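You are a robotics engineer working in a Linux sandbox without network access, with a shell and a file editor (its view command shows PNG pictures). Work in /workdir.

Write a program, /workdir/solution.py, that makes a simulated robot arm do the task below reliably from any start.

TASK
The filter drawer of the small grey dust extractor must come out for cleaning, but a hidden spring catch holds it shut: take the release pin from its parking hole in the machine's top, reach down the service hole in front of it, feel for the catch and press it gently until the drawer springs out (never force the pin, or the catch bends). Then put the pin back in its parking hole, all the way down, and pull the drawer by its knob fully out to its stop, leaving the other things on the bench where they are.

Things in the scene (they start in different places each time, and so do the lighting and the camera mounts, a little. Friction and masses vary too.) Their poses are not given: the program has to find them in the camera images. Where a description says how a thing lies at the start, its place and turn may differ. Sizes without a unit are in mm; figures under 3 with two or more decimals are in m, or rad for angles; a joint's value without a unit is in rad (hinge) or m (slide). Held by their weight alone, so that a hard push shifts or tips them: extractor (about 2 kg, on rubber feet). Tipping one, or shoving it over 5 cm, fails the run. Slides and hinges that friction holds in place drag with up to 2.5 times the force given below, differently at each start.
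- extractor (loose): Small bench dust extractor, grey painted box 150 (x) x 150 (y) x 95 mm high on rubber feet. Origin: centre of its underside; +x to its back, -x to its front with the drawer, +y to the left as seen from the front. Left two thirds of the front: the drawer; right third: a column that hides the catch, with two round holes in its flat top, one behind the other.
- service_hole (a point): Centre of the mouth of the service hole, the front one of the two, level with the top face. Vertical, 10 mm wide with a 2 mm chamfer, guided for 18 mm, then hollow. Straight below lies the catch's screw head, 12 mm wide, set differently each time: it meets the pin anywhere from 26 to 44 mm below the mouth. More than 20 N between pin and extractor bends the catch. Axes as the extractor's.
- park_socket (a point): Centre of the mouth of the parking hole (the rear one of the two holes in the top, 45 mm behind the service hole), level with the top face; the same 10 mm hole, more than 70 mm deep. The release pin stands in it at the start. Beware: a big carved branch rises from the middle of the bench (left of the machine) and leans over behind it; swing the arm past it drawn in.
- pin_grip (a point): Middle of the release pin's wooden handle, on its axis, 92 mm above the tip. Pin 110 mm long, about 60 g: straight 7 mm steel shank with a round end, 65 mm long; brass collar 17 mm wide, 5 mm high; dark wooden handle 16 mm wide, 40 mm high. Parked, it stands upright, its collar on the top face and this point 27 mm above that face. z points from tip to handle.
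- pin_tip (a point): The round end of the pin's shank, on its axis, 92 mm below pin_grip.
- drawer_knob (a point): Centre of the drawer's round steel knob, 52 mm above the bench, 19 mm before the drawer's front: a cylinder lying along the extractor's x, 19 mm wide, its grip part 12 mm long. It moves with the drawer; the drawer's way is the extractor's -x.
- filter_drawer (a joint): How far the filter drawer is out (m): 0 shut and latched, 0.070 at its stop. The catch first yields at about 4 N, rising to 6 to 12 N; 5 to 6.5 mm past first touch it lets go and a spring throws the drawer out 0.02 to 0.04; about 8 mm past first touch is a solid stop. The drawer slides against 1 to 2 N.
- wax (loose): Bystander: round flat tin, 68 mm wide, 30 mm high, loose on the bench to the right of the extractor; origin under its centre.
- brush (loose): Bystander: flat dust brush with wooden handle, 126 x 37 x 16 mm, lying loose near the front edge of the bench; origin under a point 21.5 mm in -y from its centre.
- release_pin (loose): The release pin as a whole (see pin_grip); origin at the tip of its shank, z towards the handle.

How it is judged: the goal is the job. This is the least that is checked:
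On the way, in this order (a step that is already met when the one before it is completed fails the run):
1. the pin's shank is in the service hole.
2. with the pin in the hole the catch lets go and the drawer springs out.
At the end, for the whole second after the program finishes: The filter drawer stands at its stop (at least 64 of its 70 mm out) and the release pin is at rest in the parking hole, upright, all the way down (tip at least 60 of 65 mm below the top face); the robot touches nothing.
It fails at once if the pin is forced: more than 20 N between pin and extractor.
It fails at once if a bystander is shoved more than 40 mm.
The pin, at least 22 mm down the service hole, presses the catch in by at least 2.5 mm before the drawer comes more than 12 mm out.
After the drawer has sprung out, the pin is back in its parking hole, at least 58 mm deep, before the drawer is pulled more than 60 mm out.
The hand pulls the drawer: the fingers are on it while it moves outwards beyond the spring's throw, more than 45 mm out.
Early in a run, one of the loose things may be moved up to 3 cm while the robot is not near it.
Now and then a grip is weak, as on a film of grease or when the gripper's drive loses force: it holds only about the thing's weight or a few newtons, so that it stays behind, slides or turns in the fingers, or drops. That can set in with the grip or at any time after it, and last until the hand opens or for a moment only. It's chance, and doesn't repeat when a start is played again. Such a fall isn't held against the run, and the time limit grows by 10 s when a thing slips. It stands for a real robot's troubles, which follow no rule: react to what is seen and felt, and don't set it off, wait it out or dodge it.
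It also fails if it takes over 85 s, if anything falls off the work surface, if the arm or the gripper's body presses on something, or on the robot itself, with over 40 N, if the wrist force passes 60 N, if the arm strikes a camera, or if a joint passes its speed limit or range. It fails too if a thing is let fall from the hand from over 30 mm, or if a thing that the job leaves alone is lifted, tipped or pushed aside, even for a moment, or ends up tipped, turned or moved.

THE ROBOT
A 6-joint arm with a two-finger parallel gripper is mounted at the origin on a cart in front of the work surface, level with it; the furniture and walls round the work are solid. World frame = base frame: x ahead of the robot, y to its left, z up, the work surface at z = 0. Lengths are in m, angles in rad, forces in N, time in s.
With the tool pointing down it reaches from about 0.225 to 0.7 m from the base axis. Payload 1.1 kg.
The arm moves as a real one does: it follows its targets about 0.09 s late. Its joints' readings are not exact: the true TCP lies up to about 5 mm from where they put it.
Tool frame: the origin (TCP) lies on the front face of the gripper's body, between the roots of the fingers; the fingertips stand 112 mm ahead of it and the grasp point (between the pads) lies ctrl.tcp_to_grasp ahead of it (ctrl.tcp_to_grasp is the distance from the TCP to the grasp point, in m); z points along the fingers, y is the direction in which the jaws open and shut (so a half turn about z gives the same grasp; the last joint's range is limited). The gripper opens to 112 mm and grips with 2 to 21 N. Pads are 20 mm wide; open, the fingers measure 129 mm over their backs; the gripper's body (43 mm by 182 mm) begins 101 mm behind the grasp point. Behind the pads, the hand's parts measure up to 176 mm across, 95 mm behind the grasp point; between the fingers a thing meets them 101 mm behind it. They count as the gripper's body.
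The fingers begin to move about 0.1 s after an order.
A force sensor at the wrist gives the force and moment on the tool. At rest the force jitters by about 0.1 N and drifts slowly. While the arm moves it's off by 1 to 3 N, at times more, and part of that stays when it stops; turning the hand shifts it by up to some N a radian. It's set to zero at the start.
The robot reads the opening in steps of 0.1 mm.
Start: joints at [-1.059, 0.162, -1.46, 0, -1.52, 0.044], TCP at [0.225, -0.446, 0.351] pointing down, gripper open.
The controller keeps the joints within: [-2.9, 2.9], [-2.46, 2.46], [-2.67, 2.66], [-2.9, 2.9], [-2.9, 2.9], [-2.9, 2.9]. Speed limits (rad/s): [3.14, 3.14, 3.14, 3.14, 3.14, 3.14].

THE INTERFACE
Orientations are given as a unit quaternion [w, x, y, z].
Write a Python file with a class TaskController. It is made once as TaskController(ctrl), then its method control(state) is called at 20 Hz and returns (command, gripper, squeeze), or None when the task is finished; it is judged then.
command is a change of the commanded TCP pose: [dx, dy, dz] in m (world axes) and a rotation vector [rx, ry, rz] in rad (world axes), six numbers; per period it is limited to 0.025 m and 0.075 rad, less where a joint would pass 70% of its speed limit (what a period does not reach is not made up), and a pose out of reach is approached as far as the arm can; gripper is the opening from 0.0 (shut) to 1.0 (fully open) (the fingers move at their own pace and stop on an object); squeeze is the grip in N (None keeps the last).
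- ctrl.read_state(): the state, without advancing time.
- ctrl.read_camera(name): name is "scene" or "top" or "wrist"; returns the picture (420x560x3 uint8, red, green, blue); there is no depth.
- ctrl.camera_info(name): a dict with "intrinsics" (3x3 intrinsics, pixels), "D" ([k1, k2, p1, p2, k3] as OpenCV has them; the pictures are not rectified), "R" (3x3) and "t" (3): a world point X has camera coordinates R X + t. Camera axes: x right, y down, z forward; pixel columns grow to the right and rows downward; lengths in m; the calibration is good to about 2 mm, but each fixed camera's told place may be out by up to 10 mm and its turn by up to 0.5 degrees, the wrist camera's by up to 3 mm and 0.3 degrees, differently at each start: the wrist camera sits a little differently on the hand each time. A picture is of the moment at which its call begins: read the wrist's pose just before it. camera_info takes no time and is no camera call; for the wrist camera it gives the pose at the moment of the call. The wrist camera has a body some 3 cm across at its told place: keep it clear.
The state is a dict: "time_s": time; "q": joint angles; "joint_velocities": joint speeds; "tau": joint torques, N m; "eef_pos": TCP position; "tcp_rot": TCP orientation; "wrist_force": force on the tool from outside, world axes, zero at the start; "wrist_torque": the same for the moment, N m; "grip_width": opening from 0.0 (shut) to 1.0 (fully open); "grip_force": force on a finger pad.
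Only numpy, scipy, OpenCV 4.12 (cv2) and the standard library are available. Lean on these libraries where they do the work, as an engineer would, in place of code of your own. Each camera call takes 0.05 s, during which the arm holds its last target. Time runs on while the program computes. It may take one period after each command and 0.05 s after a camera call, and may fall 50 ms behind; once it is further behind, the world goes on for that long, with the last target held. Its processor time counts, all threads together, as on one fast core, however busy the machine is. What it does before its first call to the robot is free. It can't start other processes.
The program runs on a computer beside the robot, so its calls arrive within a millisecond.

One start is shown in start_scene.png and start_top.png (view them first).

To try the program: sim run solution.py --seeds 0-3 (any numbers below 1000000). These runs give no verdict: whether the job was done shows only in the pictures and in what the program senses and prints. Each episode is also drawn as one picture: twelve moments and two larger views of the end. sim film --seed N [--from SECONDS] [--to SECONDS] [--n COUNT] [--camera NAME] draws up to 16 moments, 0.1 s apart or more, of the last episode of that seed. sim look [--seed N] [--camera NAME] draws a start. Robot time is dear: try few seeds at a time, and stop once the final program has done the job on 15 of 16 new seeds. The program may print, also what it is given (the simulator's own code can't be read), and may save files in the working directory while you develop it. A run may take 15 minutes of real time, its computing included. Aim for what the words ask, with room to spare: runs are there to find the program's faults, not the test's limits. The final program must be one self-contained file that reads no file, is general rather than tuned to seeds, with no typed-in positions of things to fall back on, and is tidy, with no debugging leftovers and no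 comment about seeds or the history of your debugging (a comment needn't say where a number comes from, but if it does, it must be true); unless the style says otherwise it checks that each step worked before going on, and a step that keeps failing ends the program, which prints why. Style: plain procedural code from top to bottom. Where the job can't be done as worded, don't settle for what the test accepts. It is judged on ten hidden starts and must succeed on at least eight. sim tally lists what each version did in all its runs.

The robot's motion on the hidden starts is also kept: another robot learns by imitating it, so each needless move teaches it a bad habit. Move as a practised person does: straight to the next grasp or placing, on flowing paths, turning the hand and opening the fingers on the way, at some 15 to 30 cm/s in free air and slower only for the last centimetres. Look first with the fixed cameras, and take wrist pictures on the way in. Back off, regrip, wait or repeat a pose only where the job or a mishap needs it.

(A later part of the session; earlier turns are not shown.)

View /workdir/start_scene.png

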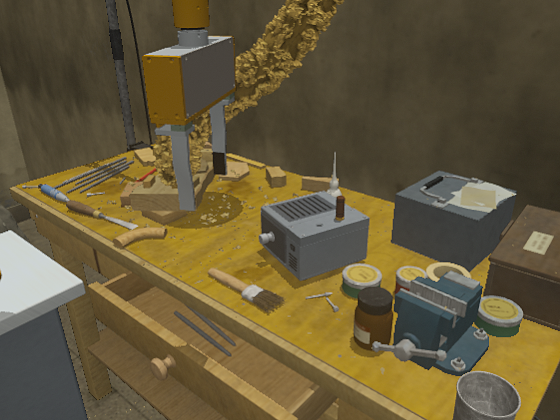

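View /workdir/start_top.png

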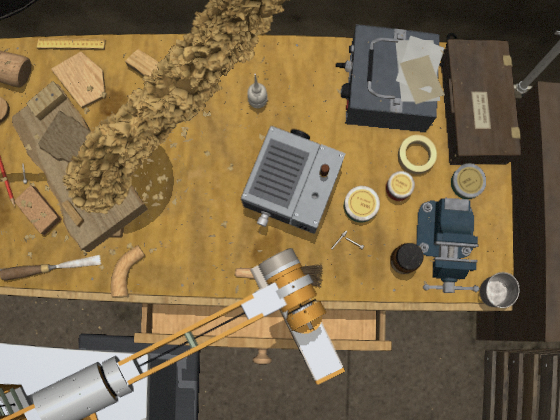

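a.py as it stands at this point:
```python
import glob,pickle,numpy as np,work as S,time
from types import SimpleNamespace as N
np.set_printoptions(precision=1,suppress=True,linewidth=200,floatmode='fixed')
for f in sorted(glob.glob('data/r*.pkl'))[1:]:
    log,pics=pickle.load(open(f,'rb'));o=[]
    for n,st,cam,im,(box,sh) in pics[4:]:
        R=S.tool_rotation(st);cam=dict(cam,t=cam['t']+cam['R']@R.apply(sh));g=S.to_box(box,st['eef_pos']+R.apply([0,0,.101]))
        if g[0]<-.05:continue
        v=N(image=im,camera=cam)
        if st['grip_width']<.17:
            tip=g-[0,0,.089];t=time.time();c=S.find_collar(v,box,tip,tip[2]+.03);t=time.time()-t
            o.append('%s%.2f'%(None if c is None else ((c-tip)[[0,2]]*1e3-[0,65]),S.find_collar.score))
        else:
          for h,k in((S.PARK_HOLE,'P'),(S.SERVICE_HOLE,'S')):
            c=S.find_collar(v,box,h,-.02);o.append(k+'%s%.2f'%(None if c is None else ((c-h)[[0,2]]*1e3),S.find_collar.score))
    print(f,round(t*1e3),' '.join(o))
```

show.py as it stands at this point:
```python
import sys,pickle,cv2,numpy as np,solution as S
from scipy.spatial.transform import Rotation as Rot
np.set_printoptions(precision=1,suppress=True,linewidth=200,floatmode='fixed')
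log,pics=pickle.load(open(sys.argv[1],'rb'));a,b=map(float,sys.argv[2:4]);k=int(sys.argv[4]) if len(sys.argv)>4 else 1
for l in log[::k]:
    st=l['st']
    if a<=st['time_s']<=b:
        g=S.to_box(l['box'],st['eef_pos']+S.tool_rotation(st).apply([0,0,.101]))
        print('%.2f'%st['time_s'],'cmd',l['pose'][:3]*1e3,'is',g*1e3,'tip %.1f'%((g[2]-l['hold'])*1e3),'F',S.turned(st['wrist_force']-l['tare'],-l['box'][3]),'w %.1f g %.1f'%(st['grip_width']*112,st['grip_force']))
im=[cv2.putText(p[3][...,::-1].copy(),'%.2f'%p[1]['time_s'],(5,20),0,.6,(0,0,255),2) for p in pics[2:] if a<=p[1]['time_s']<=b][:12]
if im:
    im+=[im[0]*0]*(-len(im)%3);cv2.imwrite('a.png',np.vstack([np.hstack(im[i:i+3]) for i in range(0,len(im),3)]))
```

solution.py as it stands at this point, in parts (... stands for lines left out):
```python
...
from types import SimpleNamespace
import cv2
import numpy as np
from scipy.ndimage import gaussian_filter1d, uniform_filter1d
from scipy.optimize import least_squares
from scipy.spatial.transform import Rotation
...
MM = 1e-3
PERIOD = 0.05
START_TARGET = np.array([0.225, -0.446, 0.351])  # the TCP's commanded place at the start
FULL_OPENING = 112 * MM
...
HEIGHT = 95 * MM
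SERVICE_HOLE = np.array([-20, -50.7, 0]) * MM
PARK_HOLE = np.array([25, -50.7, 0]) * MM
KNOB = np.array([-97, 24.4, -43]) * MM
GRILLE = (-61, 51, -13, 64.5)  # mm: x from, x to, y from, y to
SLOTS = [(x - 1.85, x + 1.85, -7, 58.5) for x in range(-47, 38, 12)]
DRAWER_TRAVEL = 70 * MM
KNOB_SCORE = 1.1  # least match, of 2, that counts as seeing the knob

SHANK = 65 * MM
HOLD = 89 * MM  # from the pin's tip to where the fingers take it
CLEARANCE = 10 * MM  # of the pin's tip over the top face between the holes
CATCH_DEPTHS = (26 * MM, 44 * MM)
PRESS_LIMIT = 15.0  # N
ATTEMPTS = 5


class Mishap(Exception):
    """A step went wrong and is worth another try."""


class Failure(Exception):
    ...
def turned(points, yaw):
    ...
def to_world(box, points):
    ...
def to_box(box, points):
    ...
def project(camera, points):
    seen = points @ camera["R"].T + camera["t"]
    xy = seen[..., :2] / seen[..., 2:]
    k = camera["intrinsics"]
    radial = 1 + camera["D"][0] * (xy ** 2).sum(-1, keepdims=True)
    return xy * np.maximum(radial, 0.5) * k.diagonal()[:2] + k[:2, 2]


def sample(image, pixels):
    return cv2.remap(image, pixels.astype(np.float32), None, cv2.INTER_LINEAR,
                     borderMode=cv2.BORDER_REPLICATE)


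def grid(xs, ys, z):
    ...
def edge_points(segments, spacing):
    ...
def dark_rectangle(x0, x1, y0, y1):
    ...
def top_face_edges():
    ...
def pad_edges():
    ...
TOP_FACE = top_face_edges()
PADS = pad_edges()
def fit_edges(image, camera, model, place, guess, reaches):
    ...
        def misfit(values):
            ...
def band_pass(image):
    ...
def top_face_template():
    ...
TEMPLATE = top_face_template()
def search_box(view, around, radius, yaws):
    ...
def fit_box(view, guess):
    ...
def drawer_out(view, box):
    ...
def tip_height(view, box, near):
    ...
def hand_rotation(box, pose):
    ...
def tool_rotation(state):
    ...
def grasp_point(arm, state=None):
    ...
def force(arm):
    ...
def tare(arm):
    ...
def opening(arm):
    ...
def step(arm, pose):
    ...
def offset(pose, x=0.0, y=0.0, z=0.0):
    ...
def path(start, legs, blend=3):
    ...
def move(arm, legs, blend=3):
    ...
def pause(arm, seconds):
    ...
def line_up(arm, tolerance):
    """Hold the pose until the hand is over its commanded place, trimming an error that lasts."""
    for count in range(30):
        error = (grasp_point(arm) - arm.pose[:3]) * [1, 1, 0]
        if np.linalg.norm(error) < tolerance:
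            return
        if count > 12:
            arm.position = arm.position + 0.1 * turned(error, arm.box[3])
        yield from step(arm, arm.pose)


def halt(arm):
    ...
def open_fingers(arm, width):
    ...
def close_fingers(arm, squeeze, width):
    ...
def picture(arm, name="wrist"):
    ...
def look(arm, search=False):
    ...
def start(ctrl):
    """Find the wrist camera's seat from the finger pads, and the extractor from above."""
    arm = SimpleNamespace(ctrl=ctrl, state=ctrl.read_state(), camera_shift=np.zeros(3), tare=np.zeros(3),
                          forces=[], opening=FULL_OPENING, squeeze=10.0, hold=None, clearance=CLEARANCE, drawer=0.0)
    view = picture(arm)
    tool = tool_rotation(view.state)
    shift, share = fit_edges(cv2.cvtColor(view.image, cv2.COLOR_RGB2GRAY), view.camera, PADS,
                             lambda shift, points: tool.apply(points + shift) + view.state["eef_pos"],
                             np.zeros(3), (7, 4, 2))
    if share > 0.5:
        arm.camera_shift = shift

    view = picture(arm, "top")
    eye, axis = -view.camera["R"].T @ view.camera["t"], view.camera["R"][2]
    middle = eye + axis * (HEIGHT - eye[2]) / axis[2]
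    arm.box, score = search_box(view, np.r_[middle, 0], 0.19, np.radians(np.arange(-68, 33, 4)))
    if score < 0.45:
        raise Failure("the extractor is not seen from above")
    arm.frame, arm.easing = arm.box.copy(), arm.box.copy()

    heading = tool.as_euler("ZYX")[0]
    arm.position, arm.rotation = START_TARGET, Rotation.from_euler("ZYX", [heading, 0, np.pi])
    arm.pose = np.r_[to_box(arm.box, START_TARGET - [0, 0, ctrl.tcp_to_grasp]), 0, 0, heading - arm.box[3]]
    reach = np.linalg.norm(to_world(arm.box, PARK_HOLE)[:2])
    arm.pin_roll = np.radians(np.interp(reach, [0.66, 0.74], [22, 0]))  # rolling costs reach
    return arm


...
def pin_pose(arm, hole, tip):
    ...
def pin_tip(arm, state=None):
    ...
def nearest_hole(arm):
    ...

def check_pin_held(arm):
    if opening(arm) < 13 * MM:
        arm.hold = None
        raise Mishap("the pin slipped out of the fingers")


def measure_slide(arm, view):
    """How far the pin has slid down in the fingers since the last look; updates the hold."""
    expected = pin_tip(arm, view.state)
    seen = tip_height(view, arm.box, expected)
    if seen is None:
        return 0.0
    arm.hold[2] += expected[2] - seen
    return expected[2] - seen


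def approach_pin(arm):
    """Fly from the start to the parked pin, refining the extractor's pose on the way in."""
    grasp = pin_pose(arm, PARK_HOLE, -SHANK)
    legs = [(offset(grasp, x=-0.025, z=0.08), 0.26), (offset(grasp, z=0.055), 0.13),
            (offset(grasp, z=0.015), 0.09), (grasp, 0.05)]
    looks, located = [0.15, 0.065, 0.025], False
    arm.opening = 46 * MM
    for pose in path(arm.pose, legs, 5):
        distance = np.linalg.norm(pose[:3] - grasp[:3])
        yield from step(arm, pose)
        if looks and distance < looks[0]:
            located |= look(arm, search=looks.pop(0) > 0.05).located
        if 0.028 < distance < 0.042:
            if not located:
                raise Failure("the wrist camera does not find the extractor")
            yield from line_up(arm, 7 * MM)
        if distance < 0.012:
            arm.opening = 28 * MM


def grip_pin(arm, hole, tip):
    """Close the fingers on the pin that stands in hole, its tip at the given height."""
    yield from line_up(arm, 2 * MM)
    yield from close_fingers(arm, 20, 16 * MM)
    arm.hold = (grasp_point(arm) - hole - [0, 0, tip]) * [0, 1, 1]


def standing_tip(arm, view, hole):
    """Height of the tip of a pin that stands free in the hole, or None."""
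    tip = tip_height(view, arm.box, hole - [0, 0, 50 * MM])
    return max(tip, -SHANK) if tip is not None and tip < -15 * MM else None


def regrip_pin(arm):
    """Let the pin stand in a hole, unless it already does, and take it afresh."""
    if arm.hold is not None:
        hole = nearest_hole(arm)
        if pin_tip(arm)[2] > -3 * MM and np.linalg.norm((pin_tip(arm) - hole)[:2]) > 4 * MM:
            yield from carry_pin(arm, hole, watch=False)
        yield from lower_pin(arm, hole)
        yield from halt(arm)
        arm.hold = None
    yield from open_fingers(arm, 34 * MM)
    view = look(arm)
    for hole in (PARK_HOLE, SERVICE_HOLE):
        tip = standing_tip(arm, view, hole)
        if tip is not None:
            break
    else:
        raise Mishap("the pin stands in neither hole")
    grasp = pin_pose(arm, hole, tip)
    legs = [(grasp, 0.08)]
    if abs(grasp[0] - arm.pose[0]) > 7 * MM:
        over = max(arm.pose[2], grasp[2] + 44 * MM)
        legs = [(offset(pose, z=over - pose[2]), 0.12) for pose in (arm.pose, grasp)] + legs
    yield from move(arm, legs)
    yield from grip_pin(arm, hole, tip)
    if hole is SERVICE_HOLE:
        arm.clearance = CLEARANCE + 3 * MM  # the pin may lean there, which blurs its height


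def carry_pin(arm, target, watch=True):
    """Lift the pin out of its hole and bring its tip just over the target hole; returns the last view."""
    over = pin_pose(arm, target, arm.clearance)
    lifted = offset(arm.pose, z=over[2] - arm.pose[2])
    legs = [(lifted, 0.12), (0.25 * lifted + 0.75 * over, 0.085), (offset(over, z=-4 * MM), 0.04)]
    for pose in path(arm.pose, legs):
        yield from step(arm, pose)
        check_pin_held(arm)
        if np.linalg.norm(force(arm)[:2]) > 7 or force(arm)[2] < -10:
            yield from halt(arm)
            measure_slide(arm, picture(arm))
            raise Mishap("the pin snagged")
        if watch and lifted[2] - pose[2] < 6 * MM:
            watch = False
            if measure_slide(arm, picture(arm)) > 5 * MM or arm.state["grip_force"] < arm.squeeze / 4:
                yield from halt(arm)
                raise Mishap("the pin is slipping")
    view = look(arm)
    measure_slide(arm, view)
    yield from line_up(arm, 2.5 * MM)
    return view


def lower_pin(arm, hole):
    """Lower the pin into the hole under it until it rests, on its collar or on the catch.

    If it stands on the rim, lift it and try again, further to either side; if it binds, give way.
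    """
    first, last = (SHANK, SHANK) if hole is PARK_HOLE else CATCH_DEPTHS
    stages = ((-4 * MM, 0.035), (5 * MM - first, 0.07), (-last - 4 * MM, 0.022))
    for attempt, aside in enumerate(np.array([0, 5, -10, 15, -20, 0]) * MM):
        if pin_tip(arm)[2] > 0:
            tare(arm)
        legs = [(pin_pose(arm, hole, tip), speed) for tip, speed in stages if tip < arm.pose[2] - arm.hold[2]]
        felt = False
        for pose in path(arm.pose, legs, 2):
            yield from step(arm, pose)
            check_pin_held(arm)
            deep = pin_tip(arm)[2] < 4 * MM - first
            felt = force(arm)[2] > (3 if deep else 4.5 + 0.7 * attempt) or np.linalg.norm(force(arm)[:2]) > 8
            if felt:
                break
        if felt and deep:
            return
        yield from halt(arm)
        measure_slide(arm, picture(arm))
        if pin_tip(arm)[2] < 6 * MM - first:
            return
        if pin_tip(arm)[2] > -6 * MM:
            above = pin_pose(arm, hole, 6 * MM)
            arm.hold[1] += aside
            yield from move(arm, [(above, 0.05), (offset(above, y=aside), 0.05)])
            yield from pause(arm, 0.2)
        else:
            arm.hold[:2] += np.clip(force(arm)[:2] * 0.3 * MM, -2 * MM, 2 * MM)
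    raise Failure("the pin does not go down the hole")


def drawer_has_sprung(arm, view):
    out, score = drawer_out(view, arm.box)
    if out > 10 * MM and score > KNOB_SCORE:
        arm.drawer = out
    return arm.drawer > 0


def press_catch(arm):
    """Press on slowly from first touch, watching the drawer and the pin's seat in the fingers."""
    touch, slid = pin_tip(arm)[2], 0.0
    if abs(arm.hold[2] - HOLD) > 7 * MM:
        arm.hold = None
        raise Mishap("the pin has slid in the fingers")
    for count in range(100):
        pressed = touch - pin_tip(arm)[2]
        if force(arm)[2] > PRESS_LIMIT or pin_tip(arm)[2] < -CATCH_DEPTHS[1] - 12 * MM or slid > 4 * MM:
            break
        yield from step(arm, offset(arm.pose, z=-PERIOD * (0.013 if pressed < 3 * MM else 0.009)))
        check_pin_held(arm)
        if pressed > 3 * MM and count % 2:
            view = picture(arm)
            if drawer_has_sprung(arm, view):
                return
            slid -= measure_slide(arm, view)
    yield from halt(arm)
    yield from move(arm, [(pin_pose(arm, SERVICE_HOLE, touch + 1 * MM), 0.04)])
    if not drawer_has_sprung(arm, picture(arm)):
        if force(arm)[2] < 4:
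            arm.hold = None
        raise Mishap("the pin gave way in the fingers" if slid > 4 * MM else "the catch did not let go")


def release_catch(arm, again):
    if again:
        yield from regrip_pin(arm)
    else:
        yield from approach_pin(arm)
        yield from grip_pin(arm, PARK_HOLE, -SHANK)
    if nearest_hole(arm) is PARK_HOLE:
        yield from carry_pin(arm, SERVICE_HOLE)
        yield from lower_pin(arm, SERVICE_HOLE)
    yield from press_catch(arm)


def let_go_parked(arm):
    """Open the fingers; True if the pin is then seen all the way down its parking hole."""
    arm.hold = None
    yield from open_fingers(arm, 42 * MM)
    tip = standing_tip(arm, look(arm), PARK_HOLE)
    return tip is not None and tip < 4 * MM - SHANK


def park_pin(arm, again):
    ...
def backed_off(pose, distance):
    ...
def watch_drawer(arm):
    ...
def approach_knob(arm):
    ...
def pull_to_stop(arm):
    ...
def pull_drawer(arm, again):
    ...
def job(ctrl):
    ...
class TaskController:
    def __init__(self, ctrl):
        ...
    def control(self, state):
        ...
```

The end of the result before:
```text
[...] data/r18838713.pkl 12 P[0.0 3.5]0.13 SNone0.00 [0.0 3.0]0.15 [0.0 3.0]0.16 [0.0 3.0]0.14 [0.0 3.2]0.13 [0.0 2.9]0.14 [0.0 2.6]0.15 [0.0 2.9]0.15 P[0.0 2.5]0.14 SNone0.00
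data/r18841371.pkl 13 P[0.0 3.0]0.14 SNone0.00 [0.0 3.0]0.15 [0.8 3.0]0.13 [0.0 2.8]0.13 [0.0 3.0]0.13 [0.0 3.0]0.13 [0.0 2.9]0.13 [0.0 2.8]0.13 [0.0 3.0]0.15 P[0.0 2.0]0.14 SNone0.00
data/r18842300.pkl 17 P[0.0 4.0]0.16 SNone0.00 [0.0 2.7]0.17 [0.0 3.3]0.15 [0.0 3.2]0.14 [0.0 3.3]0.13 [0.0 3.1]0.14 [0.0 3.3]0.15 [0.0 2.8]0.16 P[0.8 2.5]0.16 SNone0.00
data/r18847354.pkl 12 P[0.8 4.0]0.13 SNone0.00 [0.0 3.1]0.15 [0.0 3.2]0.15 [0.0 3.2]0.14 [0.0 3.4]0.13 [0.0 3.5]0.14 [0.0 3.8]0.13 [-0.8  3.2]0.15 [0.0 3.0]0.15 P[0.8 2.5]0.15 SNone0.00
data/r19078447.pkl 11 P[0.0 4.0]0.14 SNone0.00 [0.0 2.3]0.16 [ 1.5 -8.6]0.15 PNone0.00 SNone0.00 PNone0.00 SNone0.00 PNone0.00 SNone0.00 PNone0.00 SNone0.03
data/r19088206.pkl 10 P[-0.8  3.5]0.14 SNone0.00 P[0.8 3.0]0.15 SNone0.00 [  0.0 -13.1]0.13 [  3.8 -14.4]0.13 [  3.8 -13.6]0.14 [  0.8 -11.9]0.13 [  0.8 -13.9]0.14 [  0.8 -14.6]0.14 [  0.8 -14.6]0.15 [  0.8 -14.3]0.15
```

```bash
cd /workdir; python3 - <<'E'
s=open('work.py').read()
def rep(a,b):
    global s
    assert s.count(a)==1,a
    s=s.replace(a,b)
rep("np.arange(-12, 12.1, 0.75)","np.arange(-10, 10.1, 0.5)")
rep("up to 12 mm either side","up to 10 mm either side")
rep("zs = np.arange(-16 * MM, highest + SHANK + 12 * MM, 0.5 * MM)","zs = np.arange(-14 * MM, highest + SHANK + 15 * MM, 0.5 * MM)")
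rep("zs + 2.5 * MM), -1)","zs), -1)")
rep("""    return np.array([xs[i], near[1], zs[j + 16]]) if score[i, j] > 0.06 else None
""","""    if score[i, j] < 0.06:
        return None
    rise = gaussian_filter1d(yellow[i], 1.5, order=1)[j:j + 17]
    return np.array([xs[i], near[1], zs[j + rise.argmax()]])
""")
a=s.index("def measure_slide");b=s.index("def approach_pin")
s=s[:a]+'''def measure_slide(arm, view):
    """How far the pin has slid down in the fingers since the last look. Updates the hold, and
    how far the tip trails along the line of the holes if the pin has slid down and been dragged."""
    expected = pin_tip(arm, view.state)
    collar = find_collar(view, arm.box, expected, expected[2] + 30 * MM)
    print(f"{view.state['time_s']:.2f} tip", (expected * 1e3).round(1), None if collar is None else ((collar - [0, 0, SHANK]) * 1e3).round(1))  #DBG
    if collar is None:
        return 0.0
    slide = expected[2] + SHANK - collar[2]
    arm.hold[2] += slide
    dragged = arm.hold[2] > HOLD + 4 * MM
    arm.trail = (collar[0] - expected[0]) * arm.hold[2] / (arm.hold[2] - SHANK) if dragged else 0.0
    return slide


'''+s[b:]
rep("hold=None, clearance=CLEARANCE, drawer=0.0)","hold=None, trail=0.0,\n                          clearance=CLEARANCE, drawer=0.0)")
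rep('''    tip = tip_height(view, arm.box, hole - [0, 0, 50 * MM])
    print("standing", hole, tip)  #DBG
    return max(tip, -SHANK) if tip is not None and tip < -15 * MM else None''','''    collar = find_collar(view, arm.box, hole, -20 * MM)
    print("standing", hole, collar)  #DBG
    return None if collar is None else max(collar[2], 0) - SHANK''')
rep('raise Mishap("the pin stands in neither hole")','raise Failure("the pin has fallen and stands in neither hole")')
rep("> 7 or force(arm)[2] < -10:","> 6 or not -10 < force(arm)[2] < 11:")
rep("        if count > 12:\n","        if count > 12 and np.linalg.norm(force(arm)) < 2.5:\n")
a=s.index("def lower_pin");b=s.index("def drawer_has_sprung")
s=s[:a]+'''def lower_pin(arm, hole):
    """Lower the pin into the hole under it until it rests, on its collar or on the catch.

    A pin that has slid is watched on the way. If it stands beside the hole, aim again, in the
    end further to either side; if it binds in the hole, give way.
    """
    first, last = (SHANK, SHANK) if hole is PARK_HOLE else CATCH_DEPTHS
    if pin_tip(arm)[2] > 3 * MM and np.linalg.norm(force(arm)) < 4:
        tare(arm)
    for attempt, aside in enumerate(np.array([0, 0, 0, 5, -5, 10, -10]) * MM):
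        aim = np.zeros(3)
        if pin_tip(arm)[2] > -6 * MM and (attempt or abs(arm.trail) > 3 * MM):
            aim = np.array([-np.clip(arm.trail, -12 * MM, 12 * MM), aside, 0])
            above = pin_pose(arm, hole + aim, 4 * MM)
            yield from move(arm, [(offset(arm.pose, z=above[2] - arm.pose[2]), 0.05), (above, 0.05)])
            yield from line_up(arm, 2.5 * MM)
        stages = ((aim, -4 * MM, 0.035), (aim * [0, 1, 0], 5 * MM - first, 0.07), (aim * [0, 1, 0], -last - 4 * MM, 0.022))
        legs = [(pin_pose(arm, hole + shift, tip), speed) for shift, tip, speed in stages if tip < arm.pose[2] - arm.hold[2]]
        unsure = attempt > 0 or abs(arm.hold[2] - HOLD) > 4 * MM
        felt = deep = False
        for count, pose in enumerate(path(arm.pose, legs, 2)):
            yield from step(arm, pose)
            check_pin_held(arm)
            deep = pin_tip(arm)[2] < 4 * MM - first
            felt = force(arm)[2] > (3 if deep else 4.5 + 0.5 * attempt) or np.linalg.norm(force(arm)[:2]) > 8
            if felt or (unsure and count % 4 == 3 and abs(measure_slide(arm, picture(arm))) > 4 * MM):
                break
        print(f"{arm.state['time_s']:.2f} rest", (pin_tip(arm) * 1e3).round(1), force(arm).round(1))  #DBG
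        if felt and deep and not unsure:
            return
        yield from halt(arm)
        measure_slide(arm, picture(arm))
        if pin_tip(arm)[2] < -6 * MM:
            arm.hold[:2] += [0, aim[1]] + np.clip(force(arm)[:2] * 0.3 * MM, -2 * MM, 2 * MM)
        if pin_tip(arm)[2] < 6 * MM - first:
            return
    raise Failure("the pin does not go down the hole")


'''+s[b:]
rep('''    if abs(arm.hold[2] - HOLD) > 7 * MM:
        arm.hold = None''','''    if abs(arm.hold[2] - HOLD) > 6 * MM:
        arm.hold = None''')
rep("    arm.hold = (grasp_point(arm) - hole - [0, 0, tip]) * [0, 1, 1]\n","    arm.hold, arm.trail = (grasp_point(arm) - hole - [0, 0, tip]) * [0, 1, 1], 0.0\n")
open('work.py','w').write(s)
E
python3 a.py
python3 mkdev.py injA.py "[('z>30',1.2,9),('x<-15 and z<70','weak',9),('d>0 and z>75',1.2,9),('x<-135',1.2,9)]"
python3 mkdev.py injB.py "[('x<12 and z>90',0.9,9),('d>0 and x>-5 and z>90',0.9,9),('x<-125','weak',9)]"
(sim run injA.py --seeds 4 > A.txt &  sim run injB.py --seeds 6 > B.txt; wait); cat A.txt B.txt
```

```text
data/r18626237.pkl 17 P[0.0 1.5]0.13 SNone0.00 [0.0 1.5]0.15 [0.0 1.6]0.13 [0.0 1.5]0.14 [0.0 1.6]0.14 [0.5 1.4]0.14 [0.0 1.7]0.13 [0.0 1.5]0.15 P[0.5 1.0]0.14 SNone0.00
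data/r18628808.pkl 17 P[0.0 3.5]0.16 SNone0.00 [0.0 1.9]0.18 [0.0 2.2]0.18 [-0.5  1.7]0.17 [0.0 1.9]0.18 [0.0 1.9]0.18 [0.0 1.7]0.17 [0.0 2.2]0.18 [-0.5  1.8]0.19 P[0.5 1.5]0.17 SNone0.00
data/r18838713.pkl 14 P[0.0 1.5]0.13 SNone0.00 [0.0 1.0]0.15 [0.0 1.0]0.16 [0.0 1.5]0.14 [-0.5  1.7]0.14 [0.0 1.9]0.14 [-0.5  1.1]0.15 [0.5 0.9]0.15 P[0.0 1.0]0.14 SNone0.00
data/r18841371.pkl 17 P[0.0 1.5]0.14 SNone0.00 [0.0 1.5]0.15 [0.5 1.5]0.13 [0.0 1.8]0.13 [0.5 1.5]0.13 [0.0 1.5]0.13 [-0.5  1.4]0.13 [0.5 1.3]0.13 [0.0 1.5]0.15 P[0.5 0.5]0.15 SNone0.00
data/r18842300.pkl 14 P[0.0 1.5]0.16 SNone0.00 [0.0 1.2]0.17 [0.0 0.8]0.15 [0.0 1.7]0.14 [0.0 1.8]0.13 [0.0 1.6]0.14 [-0.5  1.8]0.15 [0.0 0.8]0.16 P[0.5 0.5]0.16 SNone0.00
data/r18847354.pkl 24 P[1.0 1.5]0.13 SNone0.00 [0.0 1.6]0.15 [0.0 1.7]0.15 [0.0 2.2]0.14 [0.0 1.9]0.13 [0.0 2.0]0.14 [0.0 2.3]0.13 [-0.5  1.7]0.15 [-0.5  1.5]0.15 P[1.0 1.0]0.14 SNone0.00
data/r19078447.pkl 20 P[0.5 2.0]0.14 SNone0.00 [0.0 0.3]0.16 [  1.5 -10.6]0.15 PNone0.00 SNone0.00 PNone0.00 SNone0.00 PNone0.00 SNone0.00 PNone0.00 SNone0.03
data/r19088206.pkl 13 P[-0.5  2.0]0.14 SNone0.00 P[0.5 1.5]0.15 SNone0.00 [  0.0 -14.6]0.13 [  4.0 -15.9]0.13 [  4.0 -15.1]0.14 [  0.5 -13.4]0.13 [  0.5 -15.4]0.14 [  1.0 -16.1]0.15 [  1.0 -16.1]0.15 [  1.0 -16.3]0.15
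seed 4: ran (31.13 s, 0.23 s of it while the program computed)
  peaks (forces smoothed over 0.04 s; joint_speed as a share of its limit): {'wrist_N': 9.32, 'joint_speed': 0.51}
  printed:
    pads [0.9 0.3 2.1] 0.9625
    top [ 0.513 -0.386  0.095 -0.419] 0.85
    1.05 look [  9.3  -2.4   3.2 -15.5] 0.97
    1.65 look [ 0.5  1.1 -0.2  0.1] 0.79
    2.15 look [ 0.2  0.4 -0.1  0.3] 0.74
    3.10 grip [ 0.  -0.1 89.1] [ 0.2  0.2 -0.1]
    3.40 INJECT z>30 1.2
    3.80 tip [ 25.4 -50.3  -3.6] [ 24.4 -50.3 -64.5]
    3.9 s, release_catch: the pin is slipping
    4.10 tip [ 26.5 -50.6 -57. ] [ 24.5 -50.6 -63.5]
    4.15 rest [ 26.5 -50.5 -64.6] [ 0.2 -0.  -0.5]
    4.20 tip [ 26.4 -50.5 -65.6] [ 24.4 -50.5 -64. ]
    4.50 look [-0.2 -0.1  0.   0. ] 0.8
    standing [ 0.025  -0.0507  0.    ] [ 0.0245 -0.0507  0.002 ]
    5.95 grip [ 0.   0.2 89.4] [-0.1 -0.   0.9]
    6.65 tip [ 25.  -51.   -2.7] [ 25. -51.  -3.]
    7.55 look [-0.1 -0.4 -0.  -0.6] 0.68
    7.55 tip [-19.5 -52.5   6.2] [-19.5 -52.5   6. ]
    8.39 INJECT x<-15 and z<70 weak
    8.79 rest [-19.7 -49.9 -28.2] [0.2 0.4 3.9]
    9.09 drawer 1.0 1.79 [-0.2 -0.2  5.3]
    9.09 tip [-19.6 -51.6 -34. ] [-19.6 -51.6 -28. ]
    9.44 drawer 1.0 1.79 [0.1 0.1 4. ]
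    9.5 s, release_catch: the pin gave way in the fingers
    9.69 look [ 0.3  0.1 -0.1  0.1] 0.57
    standing [ 0.025  -0.0507  0.    ] None
    standing [-0.02   -0.0507  0.    ] [-0.02   -0.0507  0.038 ]
    10.39 grip [ 0.   0.  88.2] [ 0.2 -0.  -0.7]
    11.19 drawer 1.5 1.8 [-1.5  0.3  6. ]
    11.19 tip [-19.2 -50.7 -31.3] [-19.2 -50.7 -27. ]
    11.54 drawer 1.0 1.8 [-0.4  0.4  3.3]
    11.6 s, release_catch: the pin gave way in the fingers
    11.79 look [-0.   0.   0.1  0.2] 0.52
    standing [ 0.025  -0.0507  0.    ] None
    standing [-0.02   -0.0507  0.    ] [-0.0195 -0.0507  0.0435]
    12.54 grip [ 0.   0.1 87.7] [-0.2 -0.1 -0.9]
    13.34 drawer 1.0 1.79 [-2.3  0.4  6.3]
    13.34 tip [-19.  -50.4 -25.1] [-19.  -50.4 -24. ]
    13.59 drawer 1.0 1.8 [-2.2  0.2  6.8]
    13.59 tip [-18.9 -50.5 -25.4] [-18.9 -50.5 -25.5]
    13.74 drawer 1.5 1.79 [-2.3  0.2  7.5]
    13.74 tip [-18.9 -50.5 -26. ] [-19.4 -50.5 -26. ]
    13.89 drawer 13.0 1.83 [-1.9  0.3  7.3]
    14.34 INJECT d>0 and z>75 1.2
    14.39 tip [-19.7 -50.4  -5.6] [-19.7 -50.4  -5.5]
    14.5 s, park_pin: the pin is slipping
    16.19 rest [-19.5 -50.8 -47.2] [-0.2  0.3  0.6]
    16.24 tip [-19.6 -50.8 -47.7] [-19.1 -50.8 -21.5]
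    16.54 look [ 0.  -0.1  0.   0.4] 0.59
    standing [ 0.025  -0.0507  0.    ] None
    standing [-0.02   -0.0507  0.    ] [-0.019  -0.0507  0.0435]
    17.54 grip [ 0.  -0.1 88.7] [-0.   0.  -0.8]
    17.89 tip [-19.4 -50.4  -1.7] [-19.4 -50.4  -0.5]
    18.79 look [-0.2  0.2 -0.  -0.3] 0.69
    18.79 tip [ 25.3 -50.1  11.2] [ 25.3 -50.1  11. ]
    18.79 drawer 23.0 1.75 [-0.2 -0.3 -1.3]
    20.24 rest [ 25.2 -53.8 -55.7] [-0.3 -1.3  5.5]
    20.29 tip [ 25.2 -53.7 -55.7] [ 25.2 -53.7 -56. ]
    20.39 rest [ 25.4 -53.5 -55.8] [ 0.2 -1.1  5.1]
    20.44 tip [ 25.4 -53.4 -55.8] [ 25.4 -53.4 -56.5]
    20.69 rest [ 25.4 -53.  -56.7] [-0.1 -1.7  6.9]
    20.74 tip [ 25.4 -53.1 -56.8] [ 25.4 -53.1 -57. ]
    20.84 rest [ 25.5 -52.5 -56.8] [-0.4 -1.9  7.3]
    20.89 tip [ 25.5 -52.5 -56.8] [ 25.5 -52.5 -57.5]
    21.14 rest [ 25.6 -52.  -57.7] [-0.9 -1.9  8.4]
    21.19 tip [ 25.7 -52.  -57.7] [ 25.2 -52.  -58.5]
    21.29 rest [ 26.1 -51.4 -58.3] [-1.2 -2.1  8.3]
    21.34 tip [ 26.1 -51.4 -58.3] [ 25.1 -51.4 -59.5]
    21.64 look [ 0.3  0.2 -0.   0.4] 0.7
    standing [ 0.025  -0.0507  0.    ] [ 0.0245 -0.0507  0.001 ]
    23.29 look [-1.1 -1.  -0.4  1.5] 0.88
    knob 20.5 1.9
    23.69 look [ 0.1 -0.1 -0.1  0.9] 0.73
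    knob 19.5 1.94
    25.04 INJECT x<-135 1.2
    26.09 pulled 76.6 [-0.4 -0.3  0.1] 0.9 [ 0.  -0.3 -0. ]
    26.84 look [-0.3 -0.1 -0.1  1.5] 0.29
    knob 52.5 1.91
    26.9 s, pull_drawer: the drawer is not seen at its stop
    26.94 look [-0.3 -0.1 -0.1  1.7] 0.29
    knob 52.5 1.91
    27.29 look [-0.2 -0.1 -0.2  0.9] 0.33
    knob 52.5 1.95
    28.94 pulled 69.0 [ 5.7 -1.1 -1. ] 3.5 [0.  0.  0.1]
    29.69 look [-0.3 -0.1 -0.1  1.1] 0.34
    knob 69.5 1.94
    Done: the pin is parked and the drawer is at its stop.
    LOG /workdir/data/r19356197.pkl end 29.69
seed 4 drawn, picture: /workdir/pics/film_21_4.png
1 run
seed 6: ran (16.71 s, 0.36 s of it while the program computed)
  peaks (forces smoothed over 0.04 s; joint_speed as a share of its limit): {'wrist_N': 8.38, 'joint_speed': 0.38}
  printed:
    pads [ 0.2  1.1 -2.3] 0.925
    top [ 0.465 -0.395  0.095 -0.349] 0.88
    0.85 look [ -0.3   1.9   2.8 -14.4] 0.98
    1.45 look [ 0.4  1.2 -0.1  0.7] 0.88
    1.95 look [0.1 0.2 0.  0.3] 0.81
    2.90 grip [ 0.  -0.8 89.1] [-0.1  0.2  0.1]
    3.60 tip [ 24.8 -50.3  -4. ] [ 24.8 -50.3  -3. ]
    3.95 INJECT x<12 and z>90 0.9
    4.50 look [-0.2 -0.4 -0.1 -0.6] 0.78
    4.50 tip [-17.3 -49.3  10. ] [-15.8 -49.3  -0.5]
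    5.50 tip [-25.2 -53.7   0.3] [-23.2 -53.7 -31. ]
    5.55 rest [-25.  -53.  -32.3] [ 0.2 -0.1  0.7]
    5.60 tip [-24.8 -52.2 -33.1] [-23.8 -52.2 -33. ]
    5.7 s, release_catch: the pin has slid in the fingers
    5.85 look [-0.  -0.1  0.1  0.5] 0.84
    standing [ 0.025  -0.0507  0.    ] None
    standing [-0.02   -0.0507  0.    ] [-0.0235 -0.0507  0.03  ]
    7.00 grip [ 0.   1.9 89. ] [-0.7  1.   1.1]
    7.60 drawer 1.5 1.76 [-0.2  1.3  6.6]
    7.60 tip [-19.1 -51.4 -38.6] [-19.6 -51.4 -38.5]
    7.80 drawer 1.5 1.76 [-0.4  1.8  7.7]
    7.80 tip [-19.1 -51.4 -39.1] [-19.6 -51.4 -39.5]
    7.95 drawer 1.5 1.76 [-0.6  1.7  8. ]
    7.95 tip [-19.1 -51.4 -40.1] [-19.1 -51.4 -40. ]
    8.10 drawer 1.5 1.74 [-0.3  0.5  4.6]
    8.10 tip [-19.7 -52.8 -43.1] [-19.7 -52.8 -37. ]
    8.50 drawer 1.5 1.75 [-0.   0.7  5. ]
    8.6 s, release_catch: the pin gave way in the fingers
    8.60 rest [-19.7 -52.1 -37.4] [-0.1  0.6  4.5]
    8.65 tip [-19.7 -52.  -37.3] [-19.7 -52.  -37. ]
    8.95 look [ 0.3  0.1 -0.1  0. ] 0.62
    standing [ 0.025  -0.0507  0.    ] None
    standing [-0.02   -0.0507  0.    ] [-0.0205 -0.0507  0.029 ]
    9.75 grip [ 0.   0.3 88.3] [-0.6  0.2 -0.5]
    10.55 drawer 1.5 1.75 [-2.4  1.1  6.6]
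    10.55 tip [-19.2 -50.9 -39.7] [-19.7 -50.9 -39.5]
    10.70 drawer 1.5 1.76 [-2.5  0.6  7. ]
    10.70 tip [-19.2 -50.9 -40. ] [-19.7 -50.9 -40.5]
    10.85 drawer 1.5 1.76 [-3.   0.8  7.4]
    10.85 tip [-19.2 -50.8 -41. ] [-19.7 -50.8 -41. ]
    11.00 drawer 2.0 1.75 [-3.1  0.6  7.8]
    11.00 tip [-19.1 -50.8 -41.5] [-19.6 -50.8 -41. ]
    11.20 drawer 5.5 1.76 [-2.6  0.8  7.6]
    11.20 tip [-19.1 -50.7 -41.7] [-19.6 -50.7 -42. ]
    11.35 drawer 20.5 1.72 [-2.9  0.8  8. ]
    12.00 tip [-19.1 -51.2  -1.9] [-19.1 -51.2  -2.5]
    12.41 INJECT d>0 and x>-5 and z>90 0.9
    12.96 look [-0.2  0.4  0.  -1. ] 0.88
    12.96 tip [ 26.  -49.6   9. ] None
    12.96 drawer 27.5 1.73 [-0.2  0.3 -0.1]
    14.77 rest [ 25.5 -50.9 -68.5] [ 0.3  0.2 -0. ]
    14.82 tip [ 25.5 -50.8 -68.8] None
    15.12 look [0.3 0.  0.1 1.1] 0.74
    standing [ 0.025  -0.0507  0.    ] None
    15.2 s, park_pin: the pin is not all the way down
    15.22 look [ 0.   0.  -0.  -0.1] 0.77
    standing [ 0.025  -0.0507  0.    ] None
    15.27 look [-0.  0. -0. -0.] 0.79
    standing [ 0.025  -0.0507  0.    ] None
    standing [-0.02   -0.0507  0.    ] None
    Stopped: the pin has fallen and stands in neither hole.
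    LOG /workdir/data/r19309108.pkl end 15.22
seed 6 drawn, picture: /workdir/pics/film_20_6.png
1 run
```

```bash
cd /workdir; python3 show.py data/r19309108.pkl 12.3 13.1; cat > a.py <<'E'
import pickle,cv2,numpy as np
o=[]
for f,ts in (('r19309108',(5.85,8.1,8.95,12.0,12.96,14.82)),('r19356197',(4.5,9.69,11.19,11.79,16.54,18.79))):
    pics=pickle.load(open(f'data/{f}.pkl','rb'))[1]
    for t in ts:
        p=min(pics,key=lambda p:abs(p[1]['time_s']-t));o.append(cv2.putText(cv2.resize(p[3][130:390,210:350,::-1],None,fx=2,fy=2,interpolation=cv2.INTER_CUBIC),str(t),(5,20),0,.6,(0,0,255),2))
cv2.imwrite('a.png',np.vstack([np.hstack(o[:6]),np.hstack(o[6:])]))
E
python3 a.py; sim film --seed 6 --from 12.3 --to 13.8 --n 8 --camera wrist
```

View /workdir/a.png

```text
12.31 cmd [ -0.7 -50.6 101.3] is [-10.9 -51.1 103.4] tip 14.5 F [-0.4  0.6  0.8] w 15.4 g 20.0
12.36 cmd [  3.5 -50.5 101.3] is [ -7.0 -51.0 103.9] tip 15.0 F [ 1.0 -0.2  0.7] w 15.4 g 20.0
12.41 cmd [  7.5 -50.5 101.2] is [ -2.9 -50.9 103.9] tip 15.0 F [-1.1  0.4 -0.1] w 15.4 g 20.0
12.46 cmd [ 11.2 -50.5 101.1] is [  1.2 -50.8 103.8] tip 14.9 F [-0.3  0.3 -0.7] w 16.0 g 2.0
12.51 cmd [ 14.2 -50.5 100.7] is [  5.3 -50.7 103.7] tip 14.7 F [-0.0  0.6 -1.0] w 16.0 g 2.0
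12.56 cmd [ 16.6 -50.4 100.2] is [  9.2 -50.5 103.5] tip 14.6 F [-0.6  0.3 -0.5] w 16.0 g 2.0
12.61 cmd [ 18.6 -50.4  99.6] is [ 12.7 -50.2 103.2] tip 14.2 F [ 0.9 -0.6 -0.6] w 16.0 g 2.0
12.66 cmd [ 20.5 -50.4  98.9] is [ 15.7 -49.7 102.6] tip 13.7 F [-0.5 -0.2  0.4] w 16.1 g 0.2
12.71 cmd [ 22.2 -50.4  98.3] is [ 18.3 -49.1 102.0] tip 13.0 F [-1.7 -0.0  0.1] w 16.3 g 0.0
12.76 cmd [ 23.6 -50.4  97.8] is [ 20.7 -48.5 101.2] tip 12.3 F [-0.5 -0.3  0.7] w 16.3 g 0.0
12.81 cmd [ 24.5 -50.4  97.5] is [ 22.8 -47.8 100.3] tip 11.3 F [-1.0  0.3  0.2] w 16.3 g 0.0
12.86 cmd [ 24.9 -50.4  97.4] is [ 24.3 -47.8  99.3] tip 10.4 F [-0.9  0.6 -0.3] w 16.3 g 0.0
12.91 cmd [ 25.0 -50.4  97.3] is [ 25.1 -48.5  98.5] tip 9.6 F [-0.4  0.3 -0.1] w 16.3 g 0.0
12.96 cmd [ 25.0 -50.4  96.8] is [ 26.0 -49.3  97.9] tip 9.0 F [ 0.6  0.1 -0.2] w 16.3 g 0.0
picture: /workdir/pics/part_1_6.png
```

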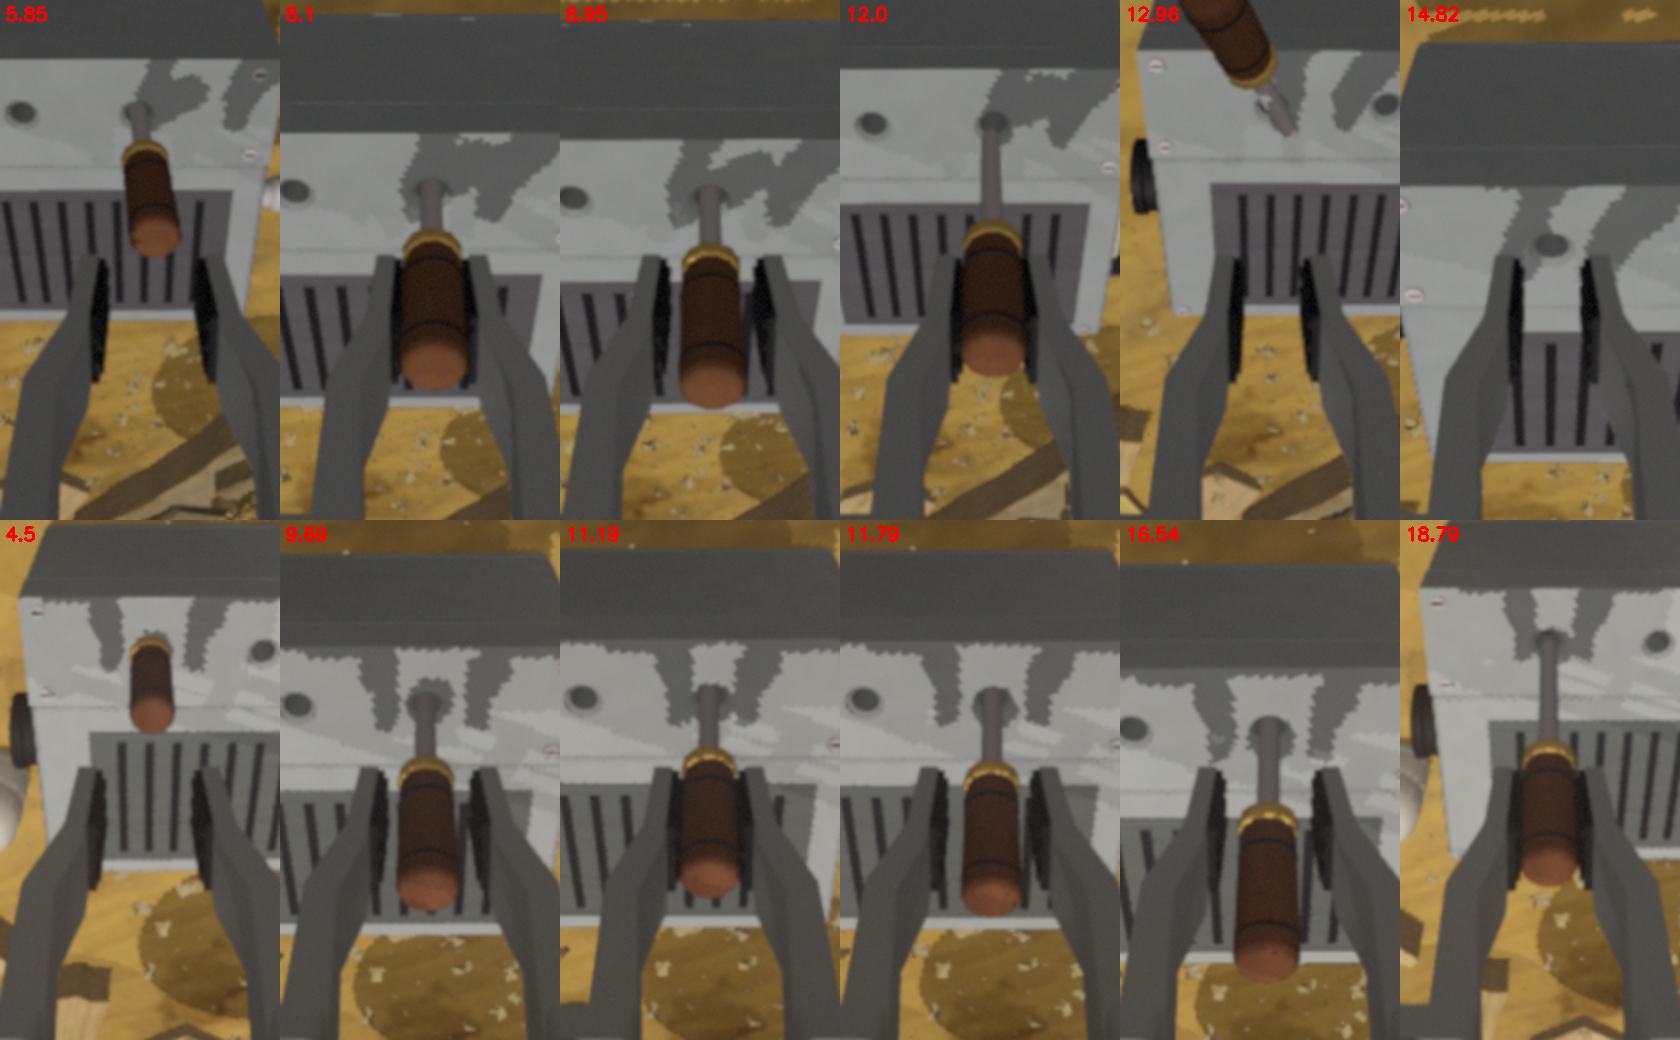

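```bash
cd /workdir; python3 - <<'E'
s=open('work.py').read()
def rep(a,b):
    global s
    assert s.count(a)==1,a
    s=s.replace(a,b)
rep("zs[j + rise.argmax()]])","zs[j + rise.argmax()] - COLLAR_BIAS])")
rep("CLEARANCE = 10 * MM  #","COLLAR_BIAS = 1.5 * MM  # how much too high the collar's lower edge appears\nCLEARANCE = 10 * MM  #")
rep("CATCH_DEPTHS = (26 * MM, 44 * MM)\n","CATCH_DEPTHS = (26 * MM, 44 * MM)\nGUIDE_MIDDLE = 9 * MM  # depth about which a free pin leans in the service hole\n")
rep("clearance=CLEARANCE, drawer=0.0)","catch_depth=None, drawer=0.0)")
rep("pin_pose(arm, target, arm.clearance)","pin_pose(arm, target, CLEARANCE)")
rep('''def grip_pin(arm, hole, tip):
    """Close the fingers on the pin that stands in hole, its tip at the given height."""''','''def grip_pin(arm):''')
rep("(grasp_point(arm) - hole - [0, 0, tip]) * [0, 1, 1], 0.0","(grasp_point(arm) - arm.pose[:3]) * [0, 1, 1] + [0, 0, HOLD], 0.0")
rep("grip_pin(arm, PARK_HOLE, -SHANK)","grip_pin(arm)")
a=s.index("def standing_tip");b=s.index("def carry_pin")
s=s[:a]+'''def find_standing_pin(arm):
    """The hole in which the free pin stands, its tip's height, and its lean to the left."""
    view = look(arm)
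    for hole in (PARK_HOLE, SERVICE_HOLE):
        collar = find_collar(view, arm.box, hole, -15 * MM)
        print("standing", hole, collar, arm.catch_depth)  #DBG
        if collar is None:
            continue
        if hole is PARK_HOLE:
            return hole, max(collar[2], 0) - SHANK, 0.0
        # Leaning away from the camera makes the collar look higher than the catch holds it.
        depth = arm.catch_depth or np.clip(SHANK - collar[2], *CATCH_DEPTHS)
        sight = to_box(arm.box, camera_centre(view.camera)) - collar
        aside = (collar[2] - SHANK + depth) * -sight[1] / sight[2]
        return hole, -depth, np.clip(aside / (SHANK - depth + GUIDE_MIDDLE), -0.16, 0.16)
    raise Failure("the pin has fallen and stands in neither hole")


def regrip_pin(arm):
    """Let the pin stand in a hole, unless it already does, and take it afresh."""
    if arm.hold is not None:
        hole = nearest_hole(arm)
        if pin_tip(arm)[2] > -3 * MM and np.linalg.norm((pin_tip(arm) - hole)[:2]) > 4 * MM:
            yield from carry_pin(arm, hole, watch=False)
        yield from lower_pin(arm, hole)
        yield from halt(arm)
        arm.hold = None
    yield from open_fingers(arm, 40 * MM)
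    yield from pause(arm, 0.2)
    hole, tip, lean = find_standing_pin(arm)
    print("lean", np.degrees(lean))  #DBG
    grasp = pin_pose(arm, hole, tip) + [0, lean * (tip + HOLD + GUIDE_MIDDLE), 0, -lean, 0, 0]
    legs = [(grasp, 0.08)]
    if abs(grasp[0] - arm.pose[0]) > 7 * MM:
        over = max(arm.pose[2], grasp[2] + 44 * MM)
        legs = [(offset(pose, z=over - pose[2]), 0.12) for pose in (arm.pose, grasp)] + legs
    yield from move(arm, legs)
    yield from grip_pin(arm)
    if lean:
        yield from move(arm, [(pin_pose(arm, hole, tip), 0.03)])


'''+s[b:]
rep('''def sample(image''','''def camera_centre(camera):
    return -camera["R"].T @ camera["t"]


def sample(image''')
rep('''-view.camera["R"].T @ view.camera["t"], view''','''camera_centre(view.camera), view''')
rep('''        if pin_tip(arm)[2] < 6 * MM - first:
            return''','''        if pin_tip(arm)[2] < -0.8 * first:
            return''')
rep('''    if abs(arm.hold[2] - HOLD) > 6 * MM:
        arm.hold = None''','''    arm.catch_depth = arm.catch_depth or np.clip(-touch, *CATCH_DEPTHS)
    if abs(arm.hold[2] - HOLD) > 6 * MM:
        arm.hold = None''')
rep('''    tip = standing_tip(arm, look(arm), PARK_HOLE)
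    return tip is not None and tip < 4 * MM - SHANK''','''    hole, tip, _ = find_standing_pin(arm)
    return hole is PARK_HOLE and tip < 3.5 * MM - SHANK''')
open('work.py','w').write(s)
E
python3 mkdev.py injA.py "[('x<-15 and z<70','weak',9),('d>0 and z>75',1.2,9)]"
python3 mkdev.py injB.py "[('x<-15 and z<70','weak',9),('d>0 and x>-5 and z>90',0.9,9),('x<-125','weak',9)]"
(sim run injA.py --seeds 4 > A.txt &  sim run injB.py --seeds 6 > B.txt; wait); cat A.txt B.txt | grep -v look
```

```text
seed 4: ran (23.3 s)
  peaks (forces smoothed over 0.04 s; joint_speed as a share of its limit): {'wrist_N': 8.49, 'joint_speed': 0.51}
  printed:
    pads [0.9 0.3 2.1] 0.9625
    top [ 0.513 -0.386  0.095 -0.419] 0.85
    3.05 grip [ 0.  -0.1 89.1] [ 0.1  0.2 -0. ]
    3.75 tip [ 25.2 -50.3  -4.1] [ 25.2 -50.3  -5. ]
    4.65 tip [-19.3 -52.3   5.6] [-19.3 -52.3   5.5]
    5.40 INJECT x<-15 and z<70 weak
    5.85 rest [-19.2 -49.6 -30.1] [-0.3 -0.3  3.7]
    6.15 drawer 1.0 1.79 [-0.2  0.2  4.8]
    6.15 tip [-19.5 -51.6 -35.2] [-19.5 -51.6 -29.5]
    6.50 drawer 1.0 1.8 [ 0.1 -0.3  4.5]
    6.5 s, release_catch: the pin gave way in the fingers
    6.60 rest [-19.7 -51.6 -31.6] [ 0.2 -0.1  4.3]
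    6.65 tip [-19.6 -51.6 -31.5] [-19.1 -51.6 -29. ]
    standing [ 0.025  -0.0507  0.    ] None 0.030058272379219583
    standing [-0.02   -0.0507  0.    ] [-0.019  -0.0507  0.0365] 0.030058272379219583
    lean 1.7174053674193401
    7.95 grip [ 0.  -0.5 88.9] [-0.1  1.1 -0.3]
    8.95 drawer 1.5 1.78 [-1.5  0.8  6.3]
    8.95 tip [-19.1 -50.7 -34.5] [-19.1 -50.7 -36. ]
    9.10 drawer 1.5 1.79 [-2.   0.7  7. ]
    9.10 tip [-19.1 -50.7 -36.5] [-19.1 -50.7 -36.5]
    9.25 drawer 1.5 1.78 [-2.   0.9  7.1]
    9.25 tip [-19.  -50.8 -37. ] [-19.  -50.8 -37. ]
    9.40 drawer 16.0 1.83 [-2.3  0.6  7.3]
    9.95 INJECT d>0 and z>75 1.2
    10.00 tip [-19.  -50.8  -4.4] [-19.  -50.8  -5. ]
    10.1 s, park_pin: the pin is slipping
    11.85 rest [-19.5 -50.7 -47.4] [0.6 0.9 0.1]
    11.90 tip [-19.5 -50.7 -47.9] [-19.5 -50.7 -35. ]
    standing [ 0.025  -0.0507  0.    ] None 0.030058272379219583
    standing [-0.02   -0.0507  0.    ] [-0.019  -0.0507  0.03  ] 0.030058272379219583
    lean -5.502083818223972
    13.50 grip [ 0.  -0.1 88.9] [-0.1  0.4 -0.3]
    14.35 tip [-19.9 -50.6  -6.2] [-19.9 -50.6  -5. ]
    15.25 tip [ 25.7 -48.6   8.1] [ 25.7 -48.6   7.5]
    15.25 drawer 23.5 1.74 [ 0.7  0.3 -1. ]
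    16.90 rest [ 25.8 -51.  -65. ] [-0.7 -0.3  3.8]
    standing [ 0.025  -0.0507  0.    ] [ 0.025  -0.0507 -0.0005] 0.030058272379219583
    knob 20.5 1.89
    knob 20.0 1.94
    21.20 pulled 69.0 [ 5.4 -0.4 -3.8] 2.6 [ 0.   0.  -0.2]
    knob 69.5 1.95
    Done: the pin is parked and the drawer is at its stop.
    LOG /workdir/data/r19580310.pkl end 21.95
seed 4 drawn, picture: /workdir/pics/film_23_4.png
1 run
seed 6: ran (15.25 s)
  peaks (forces smoothed over 0.04 s; joint_speed as a share of its limit): {'wrist_N': 8.26, 'joint_speed': 0.38}
  printed:
    pads [ 0.2  1.1 -2.3] 0.925
    top [ 0.465 -0.395  0.095 -0.349] 0.88
    2.85 grip [ 0.   0.4 89.1] [0.1 0.  0.2]
    3.55 tip [ 25.4 -50.5  -3.9] [ 25.4 -50.5  -4.5]
    4.45 tip [-18.9 -51.    6. ] [-18.9 -51.    6. ]
    5.20 INJECT x<-15 and z<70 weak
    6.05 rest [-19.1 -50.9 -39.3] [-0.3 -0.5  4. ]
    6.35 drawer 1.5 1.73 [-0.3 -0.5  4.8]
    6.35 tip [-19.4 -50.4 -44.2] [-19.4 -50.4 -32. ]
    6.80 drawer 1.5 1.7 [-0.1 -0.2  4.7]
    6.8 s, release_catch: the pin gave way in the fingers
    6.90 rest [-19.4 -51.1 -38.2] [-0.1 -0.7  4.9]
    6.95 tip [-19.4 -51.1 -38.2] [-19.4 -51.1 -32.5]
    standing [ 0.025  -0.0507  0.    ] None 0.03927160979612364
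    standing [-0.02   -0.0507  0.    ] [-0.02   -0.0507  0.0355] 0.03927160979612364
    lean 9.167324722093172
    8.65 grip [ 0.  -0.5 88.9] [-0.   0.4  0.3]
    9.80 drawer 1.5 1.76 [-1.3  0.7  6.5]
    9.80 tip [-19.5 -51.3 -42.4] [-19.5 -51.3 -41.5]
    9.95 drawer 1.5 1.76 [-1.8  1.1  7.1]
    9.95 tip [-19.4 -51.3 -42.1] [-19.4 -51.3 -42. ]
    10.10 drawer 1.5 1.75 [-1.9  1.5  7.8]
    10.10 tip [-19.4 -51.2 -42.5] [-19.9 -51.2 -42.5]
    10.25 drawer 2.0 1.77 [-1.9  1.2  8.3]
    10.25 tip [-19.4 -51.2 -43.1] [-19.4 -51.2 -43. ]
    10.40 drawer 15.0 1.74 [-2.3  1.1  8.1]
    11.05 tip [-20.1 -53.   -2.8] [-20.1 -53.   -4. ]
    11.40 INJECT d>0 and x>-5 and z>90 0.9
    11.90 tip [ 25.6 -49.6   5.5] None
    11.90 drawer 27.5 1.72 [0.3 0.1 0.6]
    13.55 rest [ 25.5 -50.8 -68.5] [-0.9 -0.1 -0.6]
    13.60 tip [ 25.5 -50.8 -68.9] None
    standing [ 0.025  -0.0507  0.    ] None 0.03927160979612364
    standing [-0.02   -0.0507  0.    ] None 0.03927160979612364
    Stopped: the pin has fallen and stands in neither hole.
    LOG /workdir/data/r19558253.pkl end 13.9
seed 6 drawn, picture: /workdir/pics/film_22_6.png
1 run
```

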